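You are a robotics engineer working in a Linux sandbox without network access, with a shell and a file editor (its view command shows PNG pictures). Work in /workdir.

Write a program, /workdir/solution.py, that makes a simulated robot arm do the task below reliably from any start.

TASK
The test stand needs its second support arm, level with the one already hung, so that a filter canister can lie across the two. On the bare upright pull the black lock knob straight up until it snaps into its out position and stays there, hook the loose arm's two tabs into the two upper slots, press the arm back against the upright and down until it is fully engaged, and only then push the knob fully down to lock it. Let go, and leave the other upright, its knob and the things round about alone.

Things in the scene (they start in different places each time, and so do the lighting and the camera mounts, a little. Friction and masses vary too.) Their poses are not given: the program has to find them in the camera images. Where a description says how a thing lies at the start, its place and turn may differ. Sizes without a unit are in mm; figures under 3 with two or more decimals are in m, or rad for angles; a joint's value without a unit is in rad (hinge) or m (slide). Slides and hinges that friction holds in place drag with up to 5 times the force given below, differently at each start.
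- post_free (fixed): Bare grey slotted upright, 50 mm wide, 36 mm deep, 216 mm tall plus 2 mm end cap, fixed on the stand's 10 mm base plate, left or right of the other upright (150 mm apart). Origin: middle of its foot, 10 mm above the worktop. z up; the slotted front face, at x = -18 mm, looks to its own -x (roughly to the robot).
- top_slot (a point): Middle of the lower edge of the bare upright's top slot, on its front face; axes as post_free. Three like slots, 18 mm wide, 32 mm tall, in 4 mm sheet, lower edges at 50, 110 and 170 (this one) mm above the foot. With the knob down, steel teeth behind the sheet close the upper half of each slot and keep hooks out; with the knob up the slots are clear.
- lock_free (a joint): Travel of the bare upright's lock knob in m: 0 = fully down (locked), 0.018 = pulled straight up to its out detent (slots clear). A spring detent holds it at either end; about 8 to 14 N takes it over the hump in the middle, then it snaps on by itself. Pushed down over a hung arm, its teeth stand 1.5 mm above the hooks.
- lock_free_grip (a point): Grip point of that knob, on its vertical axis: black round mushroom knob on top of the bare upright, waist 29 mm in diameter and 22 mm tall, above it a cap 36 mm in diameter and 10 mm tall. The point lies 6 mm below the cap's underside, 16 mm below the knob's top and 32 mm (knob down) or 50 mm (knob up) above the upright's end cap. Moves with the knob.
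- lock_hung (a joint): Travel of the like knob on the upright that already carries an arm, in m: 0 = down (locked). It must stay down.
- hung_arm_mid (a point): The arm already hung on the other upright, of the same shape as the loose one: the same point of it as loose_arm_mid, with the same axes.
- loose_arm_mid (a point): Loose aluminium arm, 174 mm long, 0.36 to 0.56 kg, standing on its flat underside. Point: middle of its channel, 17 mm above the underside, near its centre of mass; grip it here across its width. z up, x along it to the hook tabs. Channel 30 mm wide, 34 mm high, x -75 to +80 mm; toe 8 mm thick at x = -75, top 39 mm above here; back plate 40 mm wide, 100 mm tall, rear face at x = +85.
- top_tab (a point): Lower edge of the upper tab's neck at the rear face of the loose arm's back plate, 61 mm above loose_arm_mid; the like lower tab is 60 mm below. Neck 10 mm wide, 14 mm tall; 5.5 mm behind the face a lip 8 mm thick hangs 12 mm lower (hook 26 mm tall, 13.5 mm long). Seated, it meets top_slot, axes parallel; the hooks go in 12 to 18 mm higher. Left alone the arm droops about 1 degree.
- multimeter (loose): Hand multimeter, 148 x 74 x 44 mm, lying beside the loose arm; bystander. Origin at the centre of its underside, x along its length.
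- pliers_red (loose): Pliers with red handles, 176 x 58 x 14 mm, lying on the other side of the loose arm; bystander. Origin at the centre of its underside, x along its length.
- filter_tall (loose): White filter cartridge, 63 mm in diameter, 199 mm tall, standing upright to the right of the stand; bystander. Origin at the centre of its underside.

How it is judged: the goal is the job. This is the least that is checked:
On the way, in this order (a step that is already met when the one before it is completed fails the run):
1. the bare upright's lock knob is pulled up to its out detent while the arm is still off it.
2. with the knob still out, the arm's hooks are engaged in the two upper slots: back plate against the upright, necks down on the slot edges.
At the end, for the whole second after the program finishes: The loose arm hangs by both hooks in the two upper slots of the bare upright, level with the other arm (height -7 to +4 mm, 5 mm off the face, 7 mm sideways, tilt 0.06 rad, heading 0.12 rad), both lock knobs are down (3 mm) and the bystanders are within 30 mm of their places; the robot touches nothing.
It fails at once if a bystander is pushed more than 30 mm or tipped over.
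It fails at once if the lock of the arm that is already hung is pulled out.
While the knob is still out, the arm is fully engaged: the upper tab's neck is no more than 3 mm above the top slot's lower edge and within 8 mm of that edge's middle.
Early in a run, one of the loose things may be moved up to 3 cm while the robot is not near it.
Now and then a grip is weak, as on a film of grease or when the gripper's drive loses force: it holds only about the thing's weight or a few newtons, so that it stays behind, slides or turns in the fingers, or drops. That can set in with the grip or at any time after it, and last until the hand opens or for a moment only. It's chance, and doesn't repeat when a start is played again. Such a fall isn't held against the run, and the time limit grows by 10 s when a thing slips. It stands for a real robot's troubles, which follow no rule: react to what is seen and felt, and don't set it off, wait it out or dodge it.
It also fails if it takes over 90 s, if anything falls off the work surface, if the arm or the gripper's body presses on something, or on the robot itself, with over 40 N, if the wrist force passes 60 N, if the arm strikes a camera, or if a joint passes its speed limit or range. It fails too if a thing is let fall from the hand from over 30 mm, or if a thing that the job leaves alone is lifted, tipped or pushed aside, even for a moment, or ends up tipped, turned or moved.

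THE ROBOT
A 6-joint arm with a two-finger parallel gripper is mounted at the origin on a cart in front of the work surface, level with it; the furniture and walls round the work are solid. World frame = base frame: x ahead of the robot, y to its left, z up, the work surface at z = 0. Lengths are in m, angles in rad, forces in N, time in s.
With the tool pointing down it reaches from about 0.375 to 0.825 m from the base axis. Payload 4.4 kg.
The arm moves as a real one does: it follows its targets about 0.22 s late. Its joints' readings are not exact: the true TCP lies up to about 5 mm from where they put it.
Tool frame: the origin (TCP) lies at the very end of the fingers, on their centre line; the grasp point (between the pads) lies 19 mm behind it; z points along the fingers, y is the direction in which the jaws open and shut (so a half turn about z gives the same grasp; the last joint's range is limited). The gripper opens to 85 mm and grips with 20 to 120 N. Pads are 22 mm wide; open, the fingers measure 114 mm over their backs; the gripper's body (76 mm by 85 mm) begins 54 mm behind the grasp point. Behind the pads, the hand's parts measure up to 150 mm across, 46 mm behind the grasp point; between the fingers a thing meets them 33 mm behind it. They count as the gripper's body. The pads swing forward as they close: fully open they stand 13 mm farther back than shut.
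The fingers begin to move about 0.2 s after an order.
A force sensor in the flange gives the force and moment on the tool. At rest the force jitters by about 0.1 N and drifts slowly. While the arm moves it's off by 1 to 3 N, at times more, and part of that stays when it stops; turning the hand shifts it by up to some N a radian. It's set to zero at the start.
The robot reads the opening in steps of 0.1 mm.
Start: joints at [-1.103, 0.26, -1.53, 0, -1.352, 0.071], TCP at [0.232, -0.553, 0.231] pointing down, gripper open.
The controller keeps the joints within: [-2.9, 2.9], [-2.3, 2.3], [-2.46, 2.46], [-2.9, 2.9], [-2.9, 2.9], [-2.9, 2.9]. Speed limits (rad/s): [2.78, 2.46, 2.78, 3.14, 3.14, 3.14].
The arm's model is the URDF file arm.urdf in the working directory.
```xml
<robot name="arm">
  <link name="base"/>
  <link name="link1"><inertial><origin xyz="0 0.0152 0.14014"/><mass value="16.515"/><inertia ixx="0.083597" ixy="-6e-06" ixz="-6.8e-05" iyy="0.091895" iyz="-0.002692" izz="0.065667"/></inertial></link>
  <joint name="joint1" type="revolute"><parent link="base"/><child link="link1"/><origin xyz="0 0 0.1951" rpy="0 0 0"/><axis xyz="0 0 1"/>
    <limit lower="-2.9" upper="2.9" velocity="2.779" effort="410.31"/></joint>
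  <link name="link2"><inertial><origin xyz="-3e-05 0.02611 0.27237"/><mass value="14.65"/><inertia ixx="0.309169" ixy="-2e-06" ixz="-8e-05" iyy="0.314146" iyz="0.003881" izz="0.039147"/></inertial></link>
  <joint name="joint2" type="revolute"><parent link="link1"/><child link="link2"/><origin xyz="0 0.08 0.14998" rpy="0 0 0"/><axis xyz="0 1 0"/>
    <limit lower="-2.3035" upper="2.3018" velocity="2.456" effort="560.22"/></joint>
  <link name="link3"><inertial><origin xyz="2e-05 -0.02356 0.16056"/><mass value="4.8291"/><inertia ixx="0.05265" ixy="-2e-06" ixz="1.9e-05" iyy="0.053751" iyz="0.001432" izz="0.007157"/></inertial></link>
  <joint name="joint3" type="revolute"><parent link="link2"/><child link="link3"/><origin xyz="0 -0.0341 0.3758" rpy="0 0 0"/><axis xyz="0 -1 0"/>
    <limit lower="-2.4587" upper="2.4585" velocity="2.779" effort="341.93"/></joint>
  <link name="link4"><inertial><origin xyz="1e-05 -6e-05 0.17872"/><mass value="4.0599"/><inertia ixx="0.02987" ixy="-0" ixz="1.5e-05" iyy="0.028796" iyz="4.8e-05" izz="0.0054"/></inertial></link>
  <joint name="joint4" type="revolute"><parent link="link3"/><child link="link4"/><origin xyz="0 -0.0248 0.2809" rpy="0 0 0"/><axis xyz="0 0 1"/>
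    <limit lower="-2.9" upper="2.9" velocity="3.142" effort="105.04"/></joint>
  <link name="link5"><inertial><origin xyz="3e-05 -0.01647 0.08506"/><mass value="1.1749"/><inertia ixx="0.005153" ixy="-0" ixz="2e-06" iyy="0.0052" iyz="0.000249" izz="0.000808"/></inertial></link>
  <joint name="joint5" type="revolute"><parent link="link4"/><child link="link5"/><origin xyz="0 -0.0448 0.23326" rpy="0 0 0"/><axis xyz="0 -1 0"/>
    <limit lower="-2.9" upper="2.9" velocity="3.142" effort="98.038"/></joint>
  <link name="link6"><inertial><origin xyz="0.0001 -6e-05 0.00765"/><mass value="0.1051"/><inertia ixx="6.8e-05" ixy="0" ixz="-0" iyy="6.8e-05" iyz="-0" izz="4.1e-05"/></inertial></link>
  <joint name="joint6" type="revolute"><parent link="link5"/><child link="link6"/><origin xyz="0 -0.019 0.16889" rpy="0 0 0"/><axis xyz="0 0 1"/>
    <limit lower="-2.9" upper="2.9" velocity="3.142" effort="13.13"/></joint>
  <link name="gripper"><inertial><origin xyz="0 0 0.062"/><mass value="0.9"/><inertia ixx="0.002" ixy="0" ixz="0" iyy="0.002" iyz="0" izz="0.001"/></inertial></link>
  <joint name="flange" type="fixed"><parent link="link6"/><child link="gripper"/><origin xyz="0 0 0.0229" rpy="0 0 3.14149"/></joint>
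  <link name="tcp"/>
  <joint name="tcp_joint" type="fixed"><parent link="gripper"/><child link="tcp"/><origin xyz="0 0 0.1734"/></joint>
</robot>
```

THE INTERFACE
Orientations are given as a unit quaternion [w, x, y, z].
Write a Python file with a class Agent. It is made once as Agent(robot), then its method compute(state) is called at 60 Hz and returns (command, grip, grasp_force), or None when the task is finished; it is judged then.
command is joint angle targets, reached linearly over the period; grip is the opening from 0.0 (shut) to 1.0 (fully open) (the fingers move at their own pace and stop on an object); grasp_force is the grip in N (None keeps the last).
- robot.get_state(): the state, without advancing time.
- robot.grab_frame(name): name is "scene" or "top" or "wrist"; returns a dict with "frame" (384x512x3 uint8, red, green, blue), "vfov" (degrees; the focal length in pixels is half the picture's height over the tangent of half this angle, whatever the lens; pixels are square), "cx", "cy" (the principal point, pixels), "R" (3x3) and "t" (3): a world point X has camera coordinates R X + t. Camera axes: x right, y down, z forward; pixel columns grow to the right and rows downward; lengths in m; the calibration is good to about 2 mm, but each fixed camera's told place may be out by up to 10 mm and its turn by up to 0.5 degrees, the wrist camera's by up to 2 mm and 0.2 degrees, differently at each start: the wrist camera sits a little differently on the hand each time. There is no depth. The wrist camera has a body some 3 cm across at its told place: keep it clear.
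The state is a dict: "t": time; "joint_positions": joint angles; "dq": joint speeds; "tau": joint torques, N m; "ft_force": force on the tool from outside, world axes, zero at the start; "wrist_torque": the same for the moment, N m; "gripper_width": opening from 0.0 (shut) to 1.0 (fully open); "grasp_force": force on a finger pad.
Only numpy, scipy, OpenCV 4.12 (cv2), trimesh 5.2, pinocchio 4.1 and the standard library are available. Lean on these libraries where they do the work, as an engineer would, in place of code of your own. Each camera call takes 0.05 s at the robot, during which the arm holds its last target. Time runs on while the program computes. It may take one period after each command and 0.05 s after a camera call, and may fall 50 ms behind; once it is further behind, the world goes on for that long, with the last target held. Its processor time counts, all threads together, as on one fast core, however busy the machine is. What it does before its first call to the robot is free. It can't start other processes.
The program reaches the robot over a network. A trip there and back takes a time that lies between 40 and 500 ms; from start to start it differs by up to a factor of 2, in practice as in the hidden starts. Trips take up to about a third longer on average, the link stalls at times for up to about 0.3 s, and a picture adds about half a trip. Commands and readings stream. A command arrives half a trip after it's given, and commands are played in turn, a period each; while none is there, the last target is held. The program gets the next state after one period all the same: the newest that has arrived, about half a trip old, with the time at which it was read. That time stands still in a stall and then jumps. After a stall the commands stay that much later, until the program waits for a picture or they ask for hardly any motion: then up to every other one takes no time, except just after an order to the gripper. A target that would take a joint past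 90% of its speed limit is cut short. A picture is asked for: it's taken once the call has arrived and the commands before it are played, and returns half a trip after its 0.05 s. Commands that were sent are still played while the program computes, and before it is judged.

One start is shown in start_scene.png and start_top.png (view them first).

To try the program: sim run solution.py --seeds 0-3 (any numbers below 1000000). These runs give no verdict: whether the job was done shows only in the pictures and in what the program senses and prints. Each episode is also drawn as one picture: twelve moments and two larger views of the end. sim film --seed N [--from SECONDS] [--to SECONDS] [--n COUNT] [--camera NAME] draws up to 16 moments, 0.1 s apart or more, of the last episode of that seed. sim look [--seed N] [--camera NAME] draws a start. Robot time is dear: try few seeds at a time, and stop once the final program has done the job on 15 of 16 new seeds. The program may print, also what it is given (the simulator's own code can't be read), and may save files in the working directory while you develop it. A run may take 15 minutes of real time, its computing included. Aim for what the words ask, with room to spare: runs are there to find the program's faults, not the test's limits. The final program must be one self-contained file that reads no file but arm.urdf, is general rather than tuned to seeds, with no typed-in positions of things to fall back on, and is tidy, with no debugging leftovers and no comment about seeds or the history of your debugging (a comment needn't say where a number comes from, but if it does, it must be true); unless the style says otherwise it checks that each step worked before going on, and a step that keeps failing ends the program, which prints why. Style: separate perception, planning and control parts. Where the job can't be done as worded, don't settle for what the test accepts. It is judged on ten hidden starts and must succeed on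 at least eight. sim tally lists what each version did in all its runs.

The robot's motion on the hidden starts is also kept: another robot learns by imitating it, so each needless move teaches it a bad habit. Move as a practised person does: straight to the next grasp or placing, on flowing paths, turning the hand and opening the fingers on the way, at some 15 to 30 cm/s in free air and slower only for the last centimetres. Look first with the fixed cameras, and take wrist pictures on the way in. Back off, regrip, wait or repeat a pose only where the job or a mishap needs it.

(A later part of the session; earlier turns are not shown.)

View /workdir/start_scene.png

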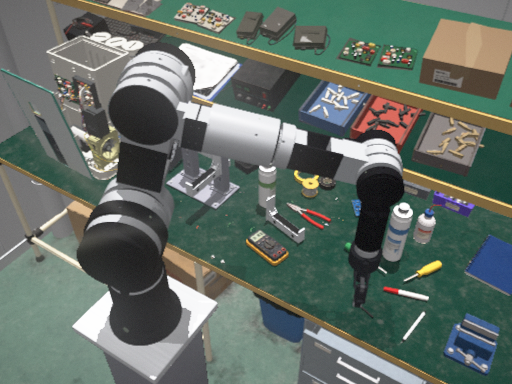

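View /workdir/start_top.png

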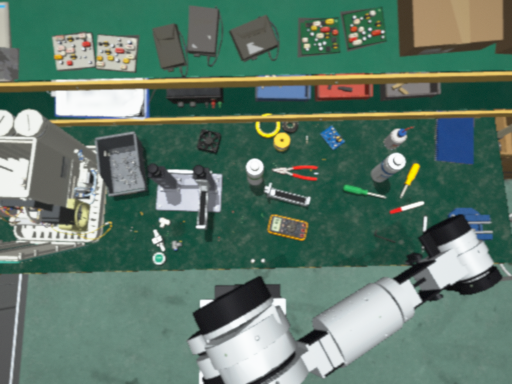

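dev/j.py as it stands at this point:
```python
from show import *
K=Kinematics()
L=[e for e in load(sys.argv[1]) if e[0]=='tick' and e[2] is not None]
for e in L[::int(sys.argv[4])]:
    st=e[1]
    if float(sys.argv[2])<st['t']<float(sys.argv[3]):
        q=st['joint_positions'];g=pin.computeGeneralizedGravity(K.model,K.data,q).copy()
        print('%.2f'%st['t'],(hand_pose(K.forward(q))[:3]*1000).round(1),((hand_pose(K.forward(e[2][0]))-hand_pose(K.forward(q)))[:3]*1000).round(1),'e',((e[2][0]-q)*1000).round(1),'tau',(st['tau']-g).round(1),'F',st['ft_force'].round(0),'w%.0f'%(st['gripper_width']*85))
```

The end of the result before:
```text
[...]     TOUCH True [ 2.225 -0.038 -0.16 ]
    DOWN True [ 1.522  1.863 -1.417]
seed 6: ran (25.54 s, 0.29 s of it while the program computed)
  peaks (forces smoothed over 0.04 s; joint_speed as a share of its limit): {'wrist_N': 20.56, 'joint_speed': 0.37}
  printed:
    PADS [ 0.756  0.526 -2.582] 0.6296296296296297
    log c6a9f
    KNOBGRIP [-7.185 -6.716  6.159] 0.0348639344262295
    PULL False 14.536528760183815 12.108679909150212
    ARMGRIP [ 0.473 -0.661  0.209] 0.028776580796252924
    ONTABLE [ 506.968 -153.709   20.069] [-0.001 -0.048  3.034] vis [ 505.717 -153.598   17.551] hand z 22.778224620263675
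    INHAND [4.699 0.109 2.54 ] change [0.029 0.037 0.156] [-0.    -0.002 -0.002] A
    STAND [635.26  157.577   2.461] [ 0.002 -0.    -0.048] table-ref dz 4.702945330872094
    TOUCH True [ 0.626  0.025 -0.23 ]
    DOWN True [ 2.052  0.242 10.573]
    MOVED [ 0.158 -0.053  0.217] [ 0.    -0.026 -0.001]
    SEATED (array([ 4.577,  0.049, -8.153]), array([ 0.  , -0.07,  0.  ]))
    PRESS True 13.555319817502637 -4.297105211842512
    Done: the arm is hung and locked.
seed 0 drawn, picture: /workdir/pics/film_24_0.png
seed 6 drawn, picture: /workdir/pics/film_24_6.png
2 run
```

```bash
cd /workdir; python dev/j.py 56d72 15.7 18 3; echo; python dev/show.py c6a9f | grep -E "PIC|fit|push|release"; python dev/j.py c6a9f 17.7 20 3
```

View /workdir/pics/m.png

```text
15.71 [504.1 104.9 143.6] [ 2.4 -0.5  0.1] e [-3.   5.5  5.5  0.6  0.8 -3.2] tau [-21.1  31.5  30.2   5.6   7.   -0.7] F [-15.  -2.  -7.] w28
15.76 [504.1 104.9 143.4] [-0.1  0.   0.3] e [ 0.6 -1.5 -1.  -1.1  0.2  1.3] tau [-22.8  31.5  33.1   4.1   7.2  -0.6] F [-22.  -1.  -5.] w28
15.80 [504.2 104.9 143.2] [-0.3  0.   0.5] e [ 1.1 -2.5 -1.9 -1.7  0.4  2.2] tau [-24.1  31.5  35.1   3.8   7.4  -0.5] F [-25.   0.  -4.] w28
15.87 [504.2 104.9 142.8] [-0.5  0.1  0.6] e [ 1.7 -3.9 -3.2 -2.5  0.9  3.4] tau [-21.5  17.4  31.8   3.2   7.4  -0.4] F [-28.   1.  -4.] w28
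15.92 [504.2 104.9 142.6] [-0.7  0.2  0.3] e [ 1.9 -4.  -4.  -2.7  1.8  3.9] tau [-18.3  13.6  28.2   3.2   7.3  -0.3] F [-23.   1.  -5.] w28
15.96 [504.2 104.9 142.6] [-0.8  0.2 -0.3] e [ 2.1 -3.4 -4.8 -3.   3.2  4.5] tau [-15.9   8.9  24.7   3.1   7.3  -0.2] F [-24.   1.  -5.] w28
16.02 [504.2 104.9 142.7] [-0.9  0.2 -1. ] e [ 2.2 -2.7 -5.8 -3.4  4.8  5.1] tau [-13.2   4.4  20.    2.8   7.5   0.1] F [-23.   1.  -5.] w28
16.06 [504.2 104.9 142.6] [-1.1  0.3 -1.8] e [ 2.5 -1.9 -6.7 -3.7  6.5  5.8] tau [-11.8   3.7  16.7   2.6   8.    0.3] F [-23.   1.  -5.] w28
16.12 [504.2 104.9 142.6] [-1.2  0.3 -2.5] e [ 2.6 -1.1 -7.7 -4.1  8.2  6.5] tau [-10.1   5.5  11.8   2.2   9.1   0.5] F [-23.   1.  -5.] w28
16.16 [504.2 104.9 142.6] [-1.3  0.3 -3.3] e [ 2.8 -0.3 -8.7 -4.5  9.8  7.1] tau [-9.   8.3  8.2  1.9 10.2  0.7] F [-23.   1.  -5.] w28
16.22 [504.2 104.9 142.6] [-1.5  0.3 -4. ] e [ 3.   0.4 -9.6 -4.8 11.4  7.8] tau [-7.6 13.5  3.1  1.4 11.3  0.9] F [-27.   0.  -4.] w28
16.26 [504.2 104.9 142.6] [-1.8  0.4 -4.7] e [  3.3   0.8 -10.9  -5.3  12.9   8.4] tau [-6.7 17.8 -0.7  1.  13.   1. ] F [-32.   1.  -4.] w28
16.32 [504.2 105.  142.6] [-2.2  0.4 -5.5] e [  3.8   1.1 -12.3  -5.9  14.2   8.7] tau [-5.5 24.4 -6.   0.4 14.4  1. ] F [-40.   1.  -3.] w28
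16.35 [504.2 105.  142.5] [-2.7  0.5 -6.2] e [  4.4   1.  -14.   -6.4  15.7   9.4] tau [-4.7 28.  -9.2  0.1 15.8  1. ] F [-43.   1.  -3.] w28
16.40 [504.3 105.1 142.5] [-3.2  0.5 -6.9] e [  5.    0.9 -15.8  -7.   17.   10.1] tau [ -3.1  32.6 -14.4  -0.5  17.5   1. ] F [-49.   2.  -2.] w28
16.40 [504.3 105.1 142.5] [-3.5  0.6 -7.4] e [  5.4   0.9 -17.   -7.3  18.1  10.9] tau [ -3.1  32.6 -14.4  -0.5  17.5   1. ] F [-49.   2.  -2.] w28
16.52 [504.3 105.3 141.8] [-3.9  0.5 -7.2] e [  5.9   0.9 -16.3  -7.6  15.6  10.1] tau [  2.6  36.7 -12.7  -1.9  16.6   1.1] F [-47.   4.   1.] w28
16.56 [504.3 105.3 141.3] [-4.4  0.5 -7.4] e [  6.5   0.7 -17.   -8.1  15.1  10.6] tau [  4.1  33.6 -11.6  -2.3  15.2   1.1] F [-43.   3.  -0.] w28
16.61 [504.3 105.4 140.7] [-4.8  0.5 -7.6] e [  7.1   0.4 -17.5  -8.5  14.4  10.9] tau [  6.4  30.2 -12.9  -2.8  14.    1.1] F [-38.   3.  -1.] w28
16.66 [504.3 105.5 140.1] [-5.2  0.5 -7.8] e [  7.7   0.2 -18.1  -8.9  14.2  11.2] tau [  8.9  28.  -15.   -3.3  13.2   1.1] F [-35.   2.  -2.] w28
16.72 [504.3 105.6 139.6] [-5.6  0.4 -8. ] e [  8.1   0.3 -18.5  -9.4  13.7  11.1] tau [ 12.4  27.  -17.6  -4.   12.5   1. ] F [-32.   2.  -3.] w28
16.77 [504.3 105.7 139.1] [-5.8  0.4 -8.3] e [  8.5   0.6 -18.8  -9.8  13.6  11. ] tau [ 15.6  27.5 -19.3  -4.6  11.8   1. ] F [-29.   1.  -3.] w28
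16.82 [504.3 105.8 138.7] [-6.   0.4 -8.6] e [  8.7   1.3 -18.8 -10.2  13.3  10.7] tau [ 18.8  28.9 -20.3  -5.3  10.9   1. ] F [-25.   1.  -4.] w28
16.87 [504.3 105.9 138.2] [-6.1  0.3 -8.8] e [  8.9   2.2 -18.4 -10.5  12.8  10.1] tau [ 21.7  30.3 -21.   -5.9   9.8   0.9] F [-21.  -0.  -5.] w28
16.92 [504.2 106.  137.7] [-6.1  0.2 -9.1] e [  8.9   3.3 -17.8 -10.9  12.3   9.4] tau [ 24.4  32.6 -21.8  -6.6   8.9   0.9] F [-17.  -1.  -6.] w28
16.96 [504.2 106.1 137.3] [-6.   0.  -9.4] e [  8.6   4.6 -17.2 -11.2  12.2   8.8] tau [ 21.9  35.3 -22.5  -7.2   8.1   0.8] F [-14.  -3.  -7.] w28
17.01 [504.3 106.5 136.8] [-6.  -0.3 -9.7] e [  8.1   6.1 -16.4 -11.5  11.6   8. ] tau [ 22.7  39.7 -26.5  -8.6   7.2   0.8] F [-10.  -3.  -7.] w28
17.07 [504.2 106.5 136.2] [-5.8 -0.3 -9.8] e [  7.1   7.3 -15.   -9.5  10.9   6.4] tau [ 24.   40.5 -32.   -7.1   6.9   0.7] F [-9. -3. -7.] w28
17.11 [503.7 106.3 135.2] [-5.2 -0.2 -9.6] e [  6.1   8.2 -13.4  -7.8  11.2   5.7] tau [ 22.8  40.4 -31.2  -6.5   6.7   0.7] F [-9. -3. -6.] w28
17.16 [502.9 106.3 133.8] [-4.3 -0.2 -8.9] e [  4.6   8.8 -11.1  -6.2  10.8   5. ] tau [ 21.5  39.7 -28.   -5.7   5.4   0.7] F [ 5. -7. -4.] w28
17.22 [502.9 106.4 132.4] [-4.2 -0.3 -8.3] e [ 3.4  9.  -8.9 -3.5  8.   4.4] tau [ 21.   39.4 -26.1  -2.6   2.2   0.7] F [ 9. -8. -3.] w28
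17.26 [502.9 106.5 131.7] [-4.1 -0.4 -8.3] e [ 2.9  9.5 -8.3 -2.9  7.7  4.3] tau [ 22.8  39.4 -28.9  -2.3   1.7   0.7] F [11. -9. -3.] w28
17.32 [503.  106.6 130.9] [-4.1 -0.6 -8.3] e [ 2.6  9.5 -8.3 -3.   7.7  4.2] tau [ 23.9  39.2 -33.1  -3.1   2.5   0.7] F [ 8. -8. -3.] w28
17.36 [503.  106.7 130.3] [-4.  -0.7 -8.5] e [ 2.5  9.8 -8.6 -3.4  8.4  4.2] tau [ 23.3  38.6 -34.5  -3.5   3.1   0.7] F [ 6. -7. -4.] w28
17.42 [503.  106.8 129.5] [-3.9 -0.8 -8.4] e [ 2.4  9.6 -8.6 -3.7  8.4  4.1] tau [ 22.4  37.7 -34.3  -4.1   3.3   0.7] F [ 6. -7. -4.] w28
17.46 [503.  106.9 128.8] [-3.9 -0.9 -8.4] e [ 2.2  9.9 -8.6 -4.1  8.7  4.2] tau [ 21.8  37.2 -33.8  -4.5   3.2   0.7] F [ 6. -7. -4.] w28
17.52 [503.4 106.9 128.1] [-4.1 -1.  -8.5] e [ 2.1  9.7 -8.6 -3.4  8.1  3.6] tau [ 20.8  38.1 -35.2  -2.7   2.7   0.5] F [ 4. -9.  3.] w28
17.56 [503.6 106.9 127.6] [-4.3 -0.9 -8.8] e [ 2.  10.  -8.8 -2.9  8.5  3.5] tau [ 20.2  39.8 -36.6  -2.4   2.9   0.5] F [ 3. -9.  7.] w28

  PIC 0 wrist 0.1
     fit [ 0.232 -0.554  0.252] [-3.142  0.001 -1.174] 0.63 216
  PIC 1 top 0.2583
     fit [ 0.636  0.153 -0.   ] [-0.    -0.    -0.053] 0.82 368
     fit [0.625 0.152 0.   ] [-0.    -0.    -0.178] 0.4 375
     fit [ 0.636  0.152 -0.   ] [-0.    -0.    -0.051] 0.58 394
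     fit [ 0.507 -0.16   0.017] [-0.    -0.     3.016] 0.82 363
     fit [ 0.513 -0.161  0.017] [ 0.     0.    -0.111] 0.6 359
     fit [ 0.549 -0.293  0.017] [-0.     0.    -3.081] 0.4 342
  PIC 2 wrist 4.5083
     fit [0.635 0.158 0.002] [ 0.002 -0.    -0.048] 0.94 183
5.78 pull_knob/push [ 0.639  0.232  0.277 -0.048  0.3  ] [-0.4  0.3  0.2] F [-19.9  -8.5   6.3] M [-1.43  2.35 -0.68] w 34.9 g 24 cpu 1
6.79 pull_knob/release/until [ 0.639  0.231  0.29  -0.048  0.298] [-0.1  0.6  4. ] F [-4.1  7.3 -1.8] M [1.61 0.11 0.26] w 34.7 g 25 cpu 0
  PIC 3 wrist 7.275
  PIC 4 top 7.3917
     fit [ 0.516 -0.163  0.017] [-0.     0.     3.025] 0.71 363
     fit [ 0.513 -0.161  0.017] [ 0.    0.   -0.11] 0.6 359
     fit [ 0.549 -0.292  0.017] [-0.     0.    -3.079] 0.39 342
  PIC 5 wrist 10.1417
     fit [ 0.506 -0.154  0.018] [-0.001 -0.001  3.026] 0.95 291
  PIC 6 wrist 11.825
     fit [ 0.508 -0.154  0.018] [-0.    -0.009  3.033] 0.67 100
     fit [ 0.507 -0.154  0.02 ] [-0.001 -0.048  3.034] 0.68 114
  PIC 7 wrist 15.3833
     fit [0.485 0.236 0.151] [-0.001 -0.047 -0.046] 0.7 114
     fit [0.485 0.236 0.151] [-0.001 -0.049 -0.046] 0.7 114
16.50 hang_arm/hook/push [0.522 0.238 0.145 3.086 0.045] [ 5.1 -0.6 -1.1] F [  1.5 -10.8  -4.6] M [-0.33 -0.13 -0.28] w 28.8 g 89 cpu 0
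17.21 hang_arm/hook/push [0.535 0.237 0.144 3.086 0.048] [ 2.6 -0.2  0. ] F [  0.8 -10.7  -4.5] M [-0.34 -0.11 -0.27] w 28.8 g 89 cpu 0
  PIC 8 wrist 19.375
     fit [0.538 0.237 0.136] [ 0.002 -0.022 -0.049] 0.69 115
     fit [0.539 0.237 0.137] [ 0.002 -0.029 -0.049] 0.7 113
19.23 hang_arm/release/until [0.543 0.237 0.139 3.087 0.046] [-3.8 -0.1 -0. ] F [ -6.7 -11.4  12.4] M [-0.54 -0.29 -0.31] w 28.8 g 91 cpu 42
  PIC 9 wrist 20.7417
     fit [0.539 0.237 0.122] [ 0.003 -0.016 -0.05 ] 0.72 215
     fit [0.541 0.237 0.118] [ 0.003 -0.07  -0.048] 0.86 231
21.98 press_knob/push [0.639 0.233 0.328 3.087 0.045] [  0.9  -0.9 -15.5] F [  1.6 -10.3  -0.3] M [-0.33 -0.09 -0.29] w 0.0 g 0 cpu 0
17.71 [538.7 237.  144. ] [ 2.8 -0.3 -0.4] e [-2.3  6.9  7.9 -0.6 -1.7 -2.2] tau [-20.8  37.4  29.    3.7  -6.6  -0.7] F [  1. -11.  -5.] w29
17.76 [539.1 237.  143.9] [ 2.8 -0.4 -0.3] e [-2.3  6.7  7.9 -0.6 -1.8 -2.2] tau [-20.7  35.8  28.8   3.6  -6.6  -0.7] F [  1. -11.  -5.] w29
17.80 [539.4 237.  143.8] [ 2.9 -0.4 -0.2] e [-2.4  6.7  8.  -0.6 -1.8 -2.3] tau [-20.7  34.5  28.8   3.4  -6.6  -0.7] F [  1. -11.  -5.] w29
17.87 [539.9 236.9 143.6] [ 2.8 -0.3 -0. ] e [-2.3  6.1  7.7 -0.6 -1.7 -2.1] tau [-20.7  32.7  29.    3.2  -6.6  -0.7] F [  1. -11.  -5.] w29
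17.90 [540.1 236.9 143.6] [ 3.  -0.3  0.1] e [-2.4  6.2  8.1 -0.7 -1.8 -2.3] tau [-20.7  32.2  29.2   3.   -6.6  -0.7] F [  1. -11.  -5.] w29
17.96 [540.5 236.8 143.5] [ 2.9 -0.3  0.2] e [-2.3  6.   7.9 -0.7 -1.8 -2.2] tau [-20.7  31.8  29.4   2.8  -6.6  -0.7] F [  1. -11.  -5.] w29
18.02 [540.9 236.8 143.4] [ 2.9 -0.2  0.2] e [-2.2  5.8  7.8 -0.7 -1.7 -2.2] tau [-20.7  32.   29.5   2.6  -6.6  -0.7] F [  1. -11.  -5.] w29
18.06 [541.2 236.8 143.4] [ 3.1 -0.2  0.2] e [-2.3  5.9  8.  -0.8 -1.6 -2.1] tau [-21.   32.4  29.8   2.5  -6.1  -0.7] F [ -2. -11.  -5.] w29
18.11 [541.3 236.7 143.4] [ 0.  -0.   0.2] e [ 0.3 -1.3 -1.2 -0.7  1.1  0.6] tau [-22.   32.6  31.1   2.2  -5.2  -0.6] F [ -5. -11.  -6.] w29
18.16 [541.5 236.6 143.3] [-0.1  0.   0.3] e [ 0.5 -2.2 -2.1 -0.7  1.8  0.9] tau [-23.1  32.7  32.9   2.1  -4.7  -0.6] F [ -7. -11.  -6.] w29
18.21 [541.6 236.5 143.2] [-0.3  0.1  0.3] e [ 0.8 -3.  -3.2 -0.7  2.6  1.3] tau [-23.9  32.6  34.3   2.1  -4.3  -0.6] F [ -9. -10.  -6.] w29
18.26 [541.7 236.5 143.1] [-0.6  0.2  0.1] e [ 1.1 -3.8 -4.6 -0.6  3.9  1.8] tau [-24.7  32.3  35.3   2.   -3.8  -0.6] F [-11. -10.  -6.] w29
18.31 [541.8 236.5 142.9] [-0.8  0.2 -0.3] e [ 1.3 -4.4 -6.2 -0.7  5.4  2.1] tau [-22.1  17.9  28.4   2.   -3.3  -0.5] F [-13.  -9.  -5.] w29
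18.36 [541.9 236.5 142.8] [-0.9  0.2 -0.9] e [ 1.4 -4.2 -7.2 -0.6  6.7  2.1] tau [-19.1  11.9  22.4   2.1  -3.   -0.4] F [-11. -10.  -2.] w29
18.41 [541.9 236.5 142.8] [-1.1  0.2 -1.6] e [ 1.5 -3.7 -8.1 -0.6  8.1  2.2] tau [-16.8   5.   15.7   2.1  -2.4  -0.3] F [-11. -10.  -2.] w29
18.46 [541.9 236.5 142.9] [-1.2  0.2 -2.4] e [ 1.6 -3.1 -8.9 -0.6  9.5  2.3] tau [-15.2   1.7   9.9   2.1  -1.5  -0.2] F [-11. -10.  -2.] w29
18.51 [541.9 236.5 142.8] [-1.3  0.2 -3.1] e [ 1.7 -2.5 -9.8 -0.6 11.   2.3] tau [-14.1   1.3   4.6   2.2  -0.5  -0.1] F [-11. -10.  -2.] w29
18.56 [541.8 236.5 142.8] [-1.4  0.2 -3.8] e [  1.8  -1.9 -10.6  -0.6  12.4   2.4] tau [-13.1   2.7  -0.2   2.2   0.9  -0. ] F [-11. -10.  -2.] w29
18.62 [541.9 236.5 142.8] [-1.5  0.2 -4.6] e [  1.9  -1.4 -11.5  -0.5  13.8   2.4] tau [-12.2   5.8  -5.7   2.2   2.7   0.1] F [-11. -10.  -2.] w29
18.66 [541.9 236.5 142.8] [-1.6  0.3 -5.3] e [  2.   -0.8 -12.3  -0.5  15.3   2.5] tau [-11.7   8.7  -9.4   2.3   4.1   0.1] F [-11. -10.  -2.] w29
18.72 [541.9 236.5 142.9] [-1.7  0.2 -6.1] e [  2.1  -0.2 -13.2  -0.5  16.7   2.5] tau [-11.   13.2 -14.6   2.3   6.2   0.1] F [-11. -10.  -2.] w29
18.76 [541.9 236.5 142.8] [-1.9  0.3 -6.8] e [  2.2   0.4 -14.   -0.5  18.1   2.6] tau [-10.5  16.6 -18.2   2.3   7.7   0.1] F [-11. -10.  -2.] w29
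18.82 [541.9 236.5 142.9] [-2.   0.3 -7.6] e [  2.3   1.  -14.9  -0.4  19.6   2.6] tau [ -9.8  21.7 -23.1   2.3  10.    0.2] F [-11. -10.  -2.] w29
18.86 [541.9 236.5 142.8] [-2.2  0.2 -8.3] e [  2.4   1.5 -15.8  -0.5  20.7   2.7] tau [ -9.3  25.4 -26.1   2.4  10.4   0.2] F [-14. -11.  -4.] w29
18.91 [542.1 236.6 142.6] [-2.5  0.1 -8.8] e [  2.5   2.  -16.2  -0.4  20.7   2.8] tau [ -8.8  29.9 -23.6   2.4  10.1   0.2] F [-13. -11.  -2.] w29
18.96 [542.2 236.7 142.1] [-2.8  0.1 -9.1] e [  2.6   2.5 -16.2  -0.4  20.4   2.9] tau [ -8.2  34.5 -22.    2.4   9.6   0.3] F [-13. -10.  -2.] w29
19.00 [542.2 236.6 141.7] [-2.9  0.1 -9.4] e [  2.7   3.  -16.2  -0.4  20.6   2.9] tau [ -7.7  38.2 -21.2   2.4   9.6   0.3] F [-12. -10.  -2.] w29
19.06 [542.1 236.6 141.1] [-3.   0.2 -9.6] e [  2.8   3.5 -15.9  -0.4  20.2   3. ] tau [ -6.9  41.4 -21.1   2.5   9.4   0.3] F [-11. -10.  -2.] w29
19.11 [542.1 236.6 140.5] [-3.   0.2 -9.7] e [  3.    3.9 -15.8  -0.3  20.1   3.1] tau [ -6.2  39.7 -21.5   2.5   9.2   0.3] F [-11. -10.  -2.] w29
19.16 [542.3 236.6 139.9] [-3.3  0.2 -9.9] e [  3.    4.2 -15.7  -0.2  19.5   3. ] tau [ -5.5  38.5 -23.5   2.5   8.1   0.4] F [ -7. -11.   6.] w29
19.21 [542.7 236.8 139.4] [ -3.7  -0.  -10.1] e [  3.    4.5 -15.9  -0.2  18.8   3. ] tau [ -4.9  39.5 -27.4   2.6   7.8   0.4] F [ -7. -11.  11.] w29
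19.41 [543.6 237.2 137.6] [-4.6 -0.4  1.6] e [ 3.  -8.3 -7.4 -0.3 -5.7  3.4] tau [ -3.3  45.1 -33.1   2.7   6.6   0.5] F [ -3. -12.  19.] w29
19.45 [543.7 237.3 137. ] [-4.8 -0.5  2.2] e [ 3.1 -8.8 -6.9 -0.4 -7.3  3.6] tau [ -3.3  42.1 -31.2   2.7   4.5   0.5] F [  5. -10.  -4.] w29
19.51 [543.9 237.3 136.3] [-4.9 -0.5  2.9] e [ 3.1 -9.3 -6.1 -0.2 -9.5  3.6] tau [  0.3  13.5 -30.2   2.6   1.7   0.8] F [ 13. -11.   0.] w29
19.57 [543.9 237.3 136.2] [-4.9 -0.5  3. ] e [ 3.1 -9.3 -5.8 -0.2 -9.8  3.6] tau [  0.4  -9.  -24.3   2.5  -3.5   0.8] F [ 19. -11.  -1.] w29
19.62 [543.9 237.2 136.2] [-4.9 -0.5  3. ] e [ 3.1 -9.3 -5.8 -0.2 -9.8  3.6] tau [  0.4 -21.1 -19.5   2.5  -7.6   0.9] F [ 19. -11.  -1.] w29
19.66 [543.4 237.2 136.1] [-4.4 -0.4  3.1] e [ 3.  -9.4 -5.7 -0.4 -8.7  3.5] tau [  0.4 -27.5 -16.6   2.5  -7.5   0.9] F [  1. -10.  -0.] w32
19.72 [542.4 236.6 136.2] [-3.4  0.2  3. ] e [ 3.  -9.3 -5.7 -0.4 -5.3  2.7] tau [  2.8 -39.8 -18.8   2.4  -6.2   0.7] F [  2. -11.   1.] w41
19.77 [541.9 236.4 136.2] [-2.9  0.4  3. ] e [ 3.  -9.3 -5.7 -0.4 -3.7  2.1] tau [  6.4 -49.2 -24.1   2.2  -6.4   0.7] F [  1. -11.   1.] w48
19.82 [541.7 236.3 136.6] [-2.7  0.5  2.8] e [ 3.1 -8.9 -5.5 -0.4 -3.1  1.8] tau [  9.9 -51.1 -29.5   2.1  -6.4   0.7] F [  1. -11.   0.] w54
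19.87 [541.6 236.2 137.3] [-2.6  0.5  3.4] e [ 3.1 -9.1 -4.5 -0.4 -4.6  1.5] tau [ 13.5 -47.8 -32.7   2.   -6.5   0.7] F [  2. -11.   0.] w54
19.92 [541.4 236.1 137.9] [-2.4  0.7  5.8] e [  3.1 -10.8  -1.5  -0.5  -9.6   1.4] tau [ 17.  -41.8 -30.8   1.9  -6.5   0.7] F [  2. -11.   0.] w54
19.96 [541.1 236.  138.4] [-2.1  0.8 10.5] e [  3.  -14.7   3.3  -0.6 -18.5   1.4] tau [ 20.  -37.7 -27.9   1.8  -6.6   0.7] F [  2. -11.   0.] w54
```

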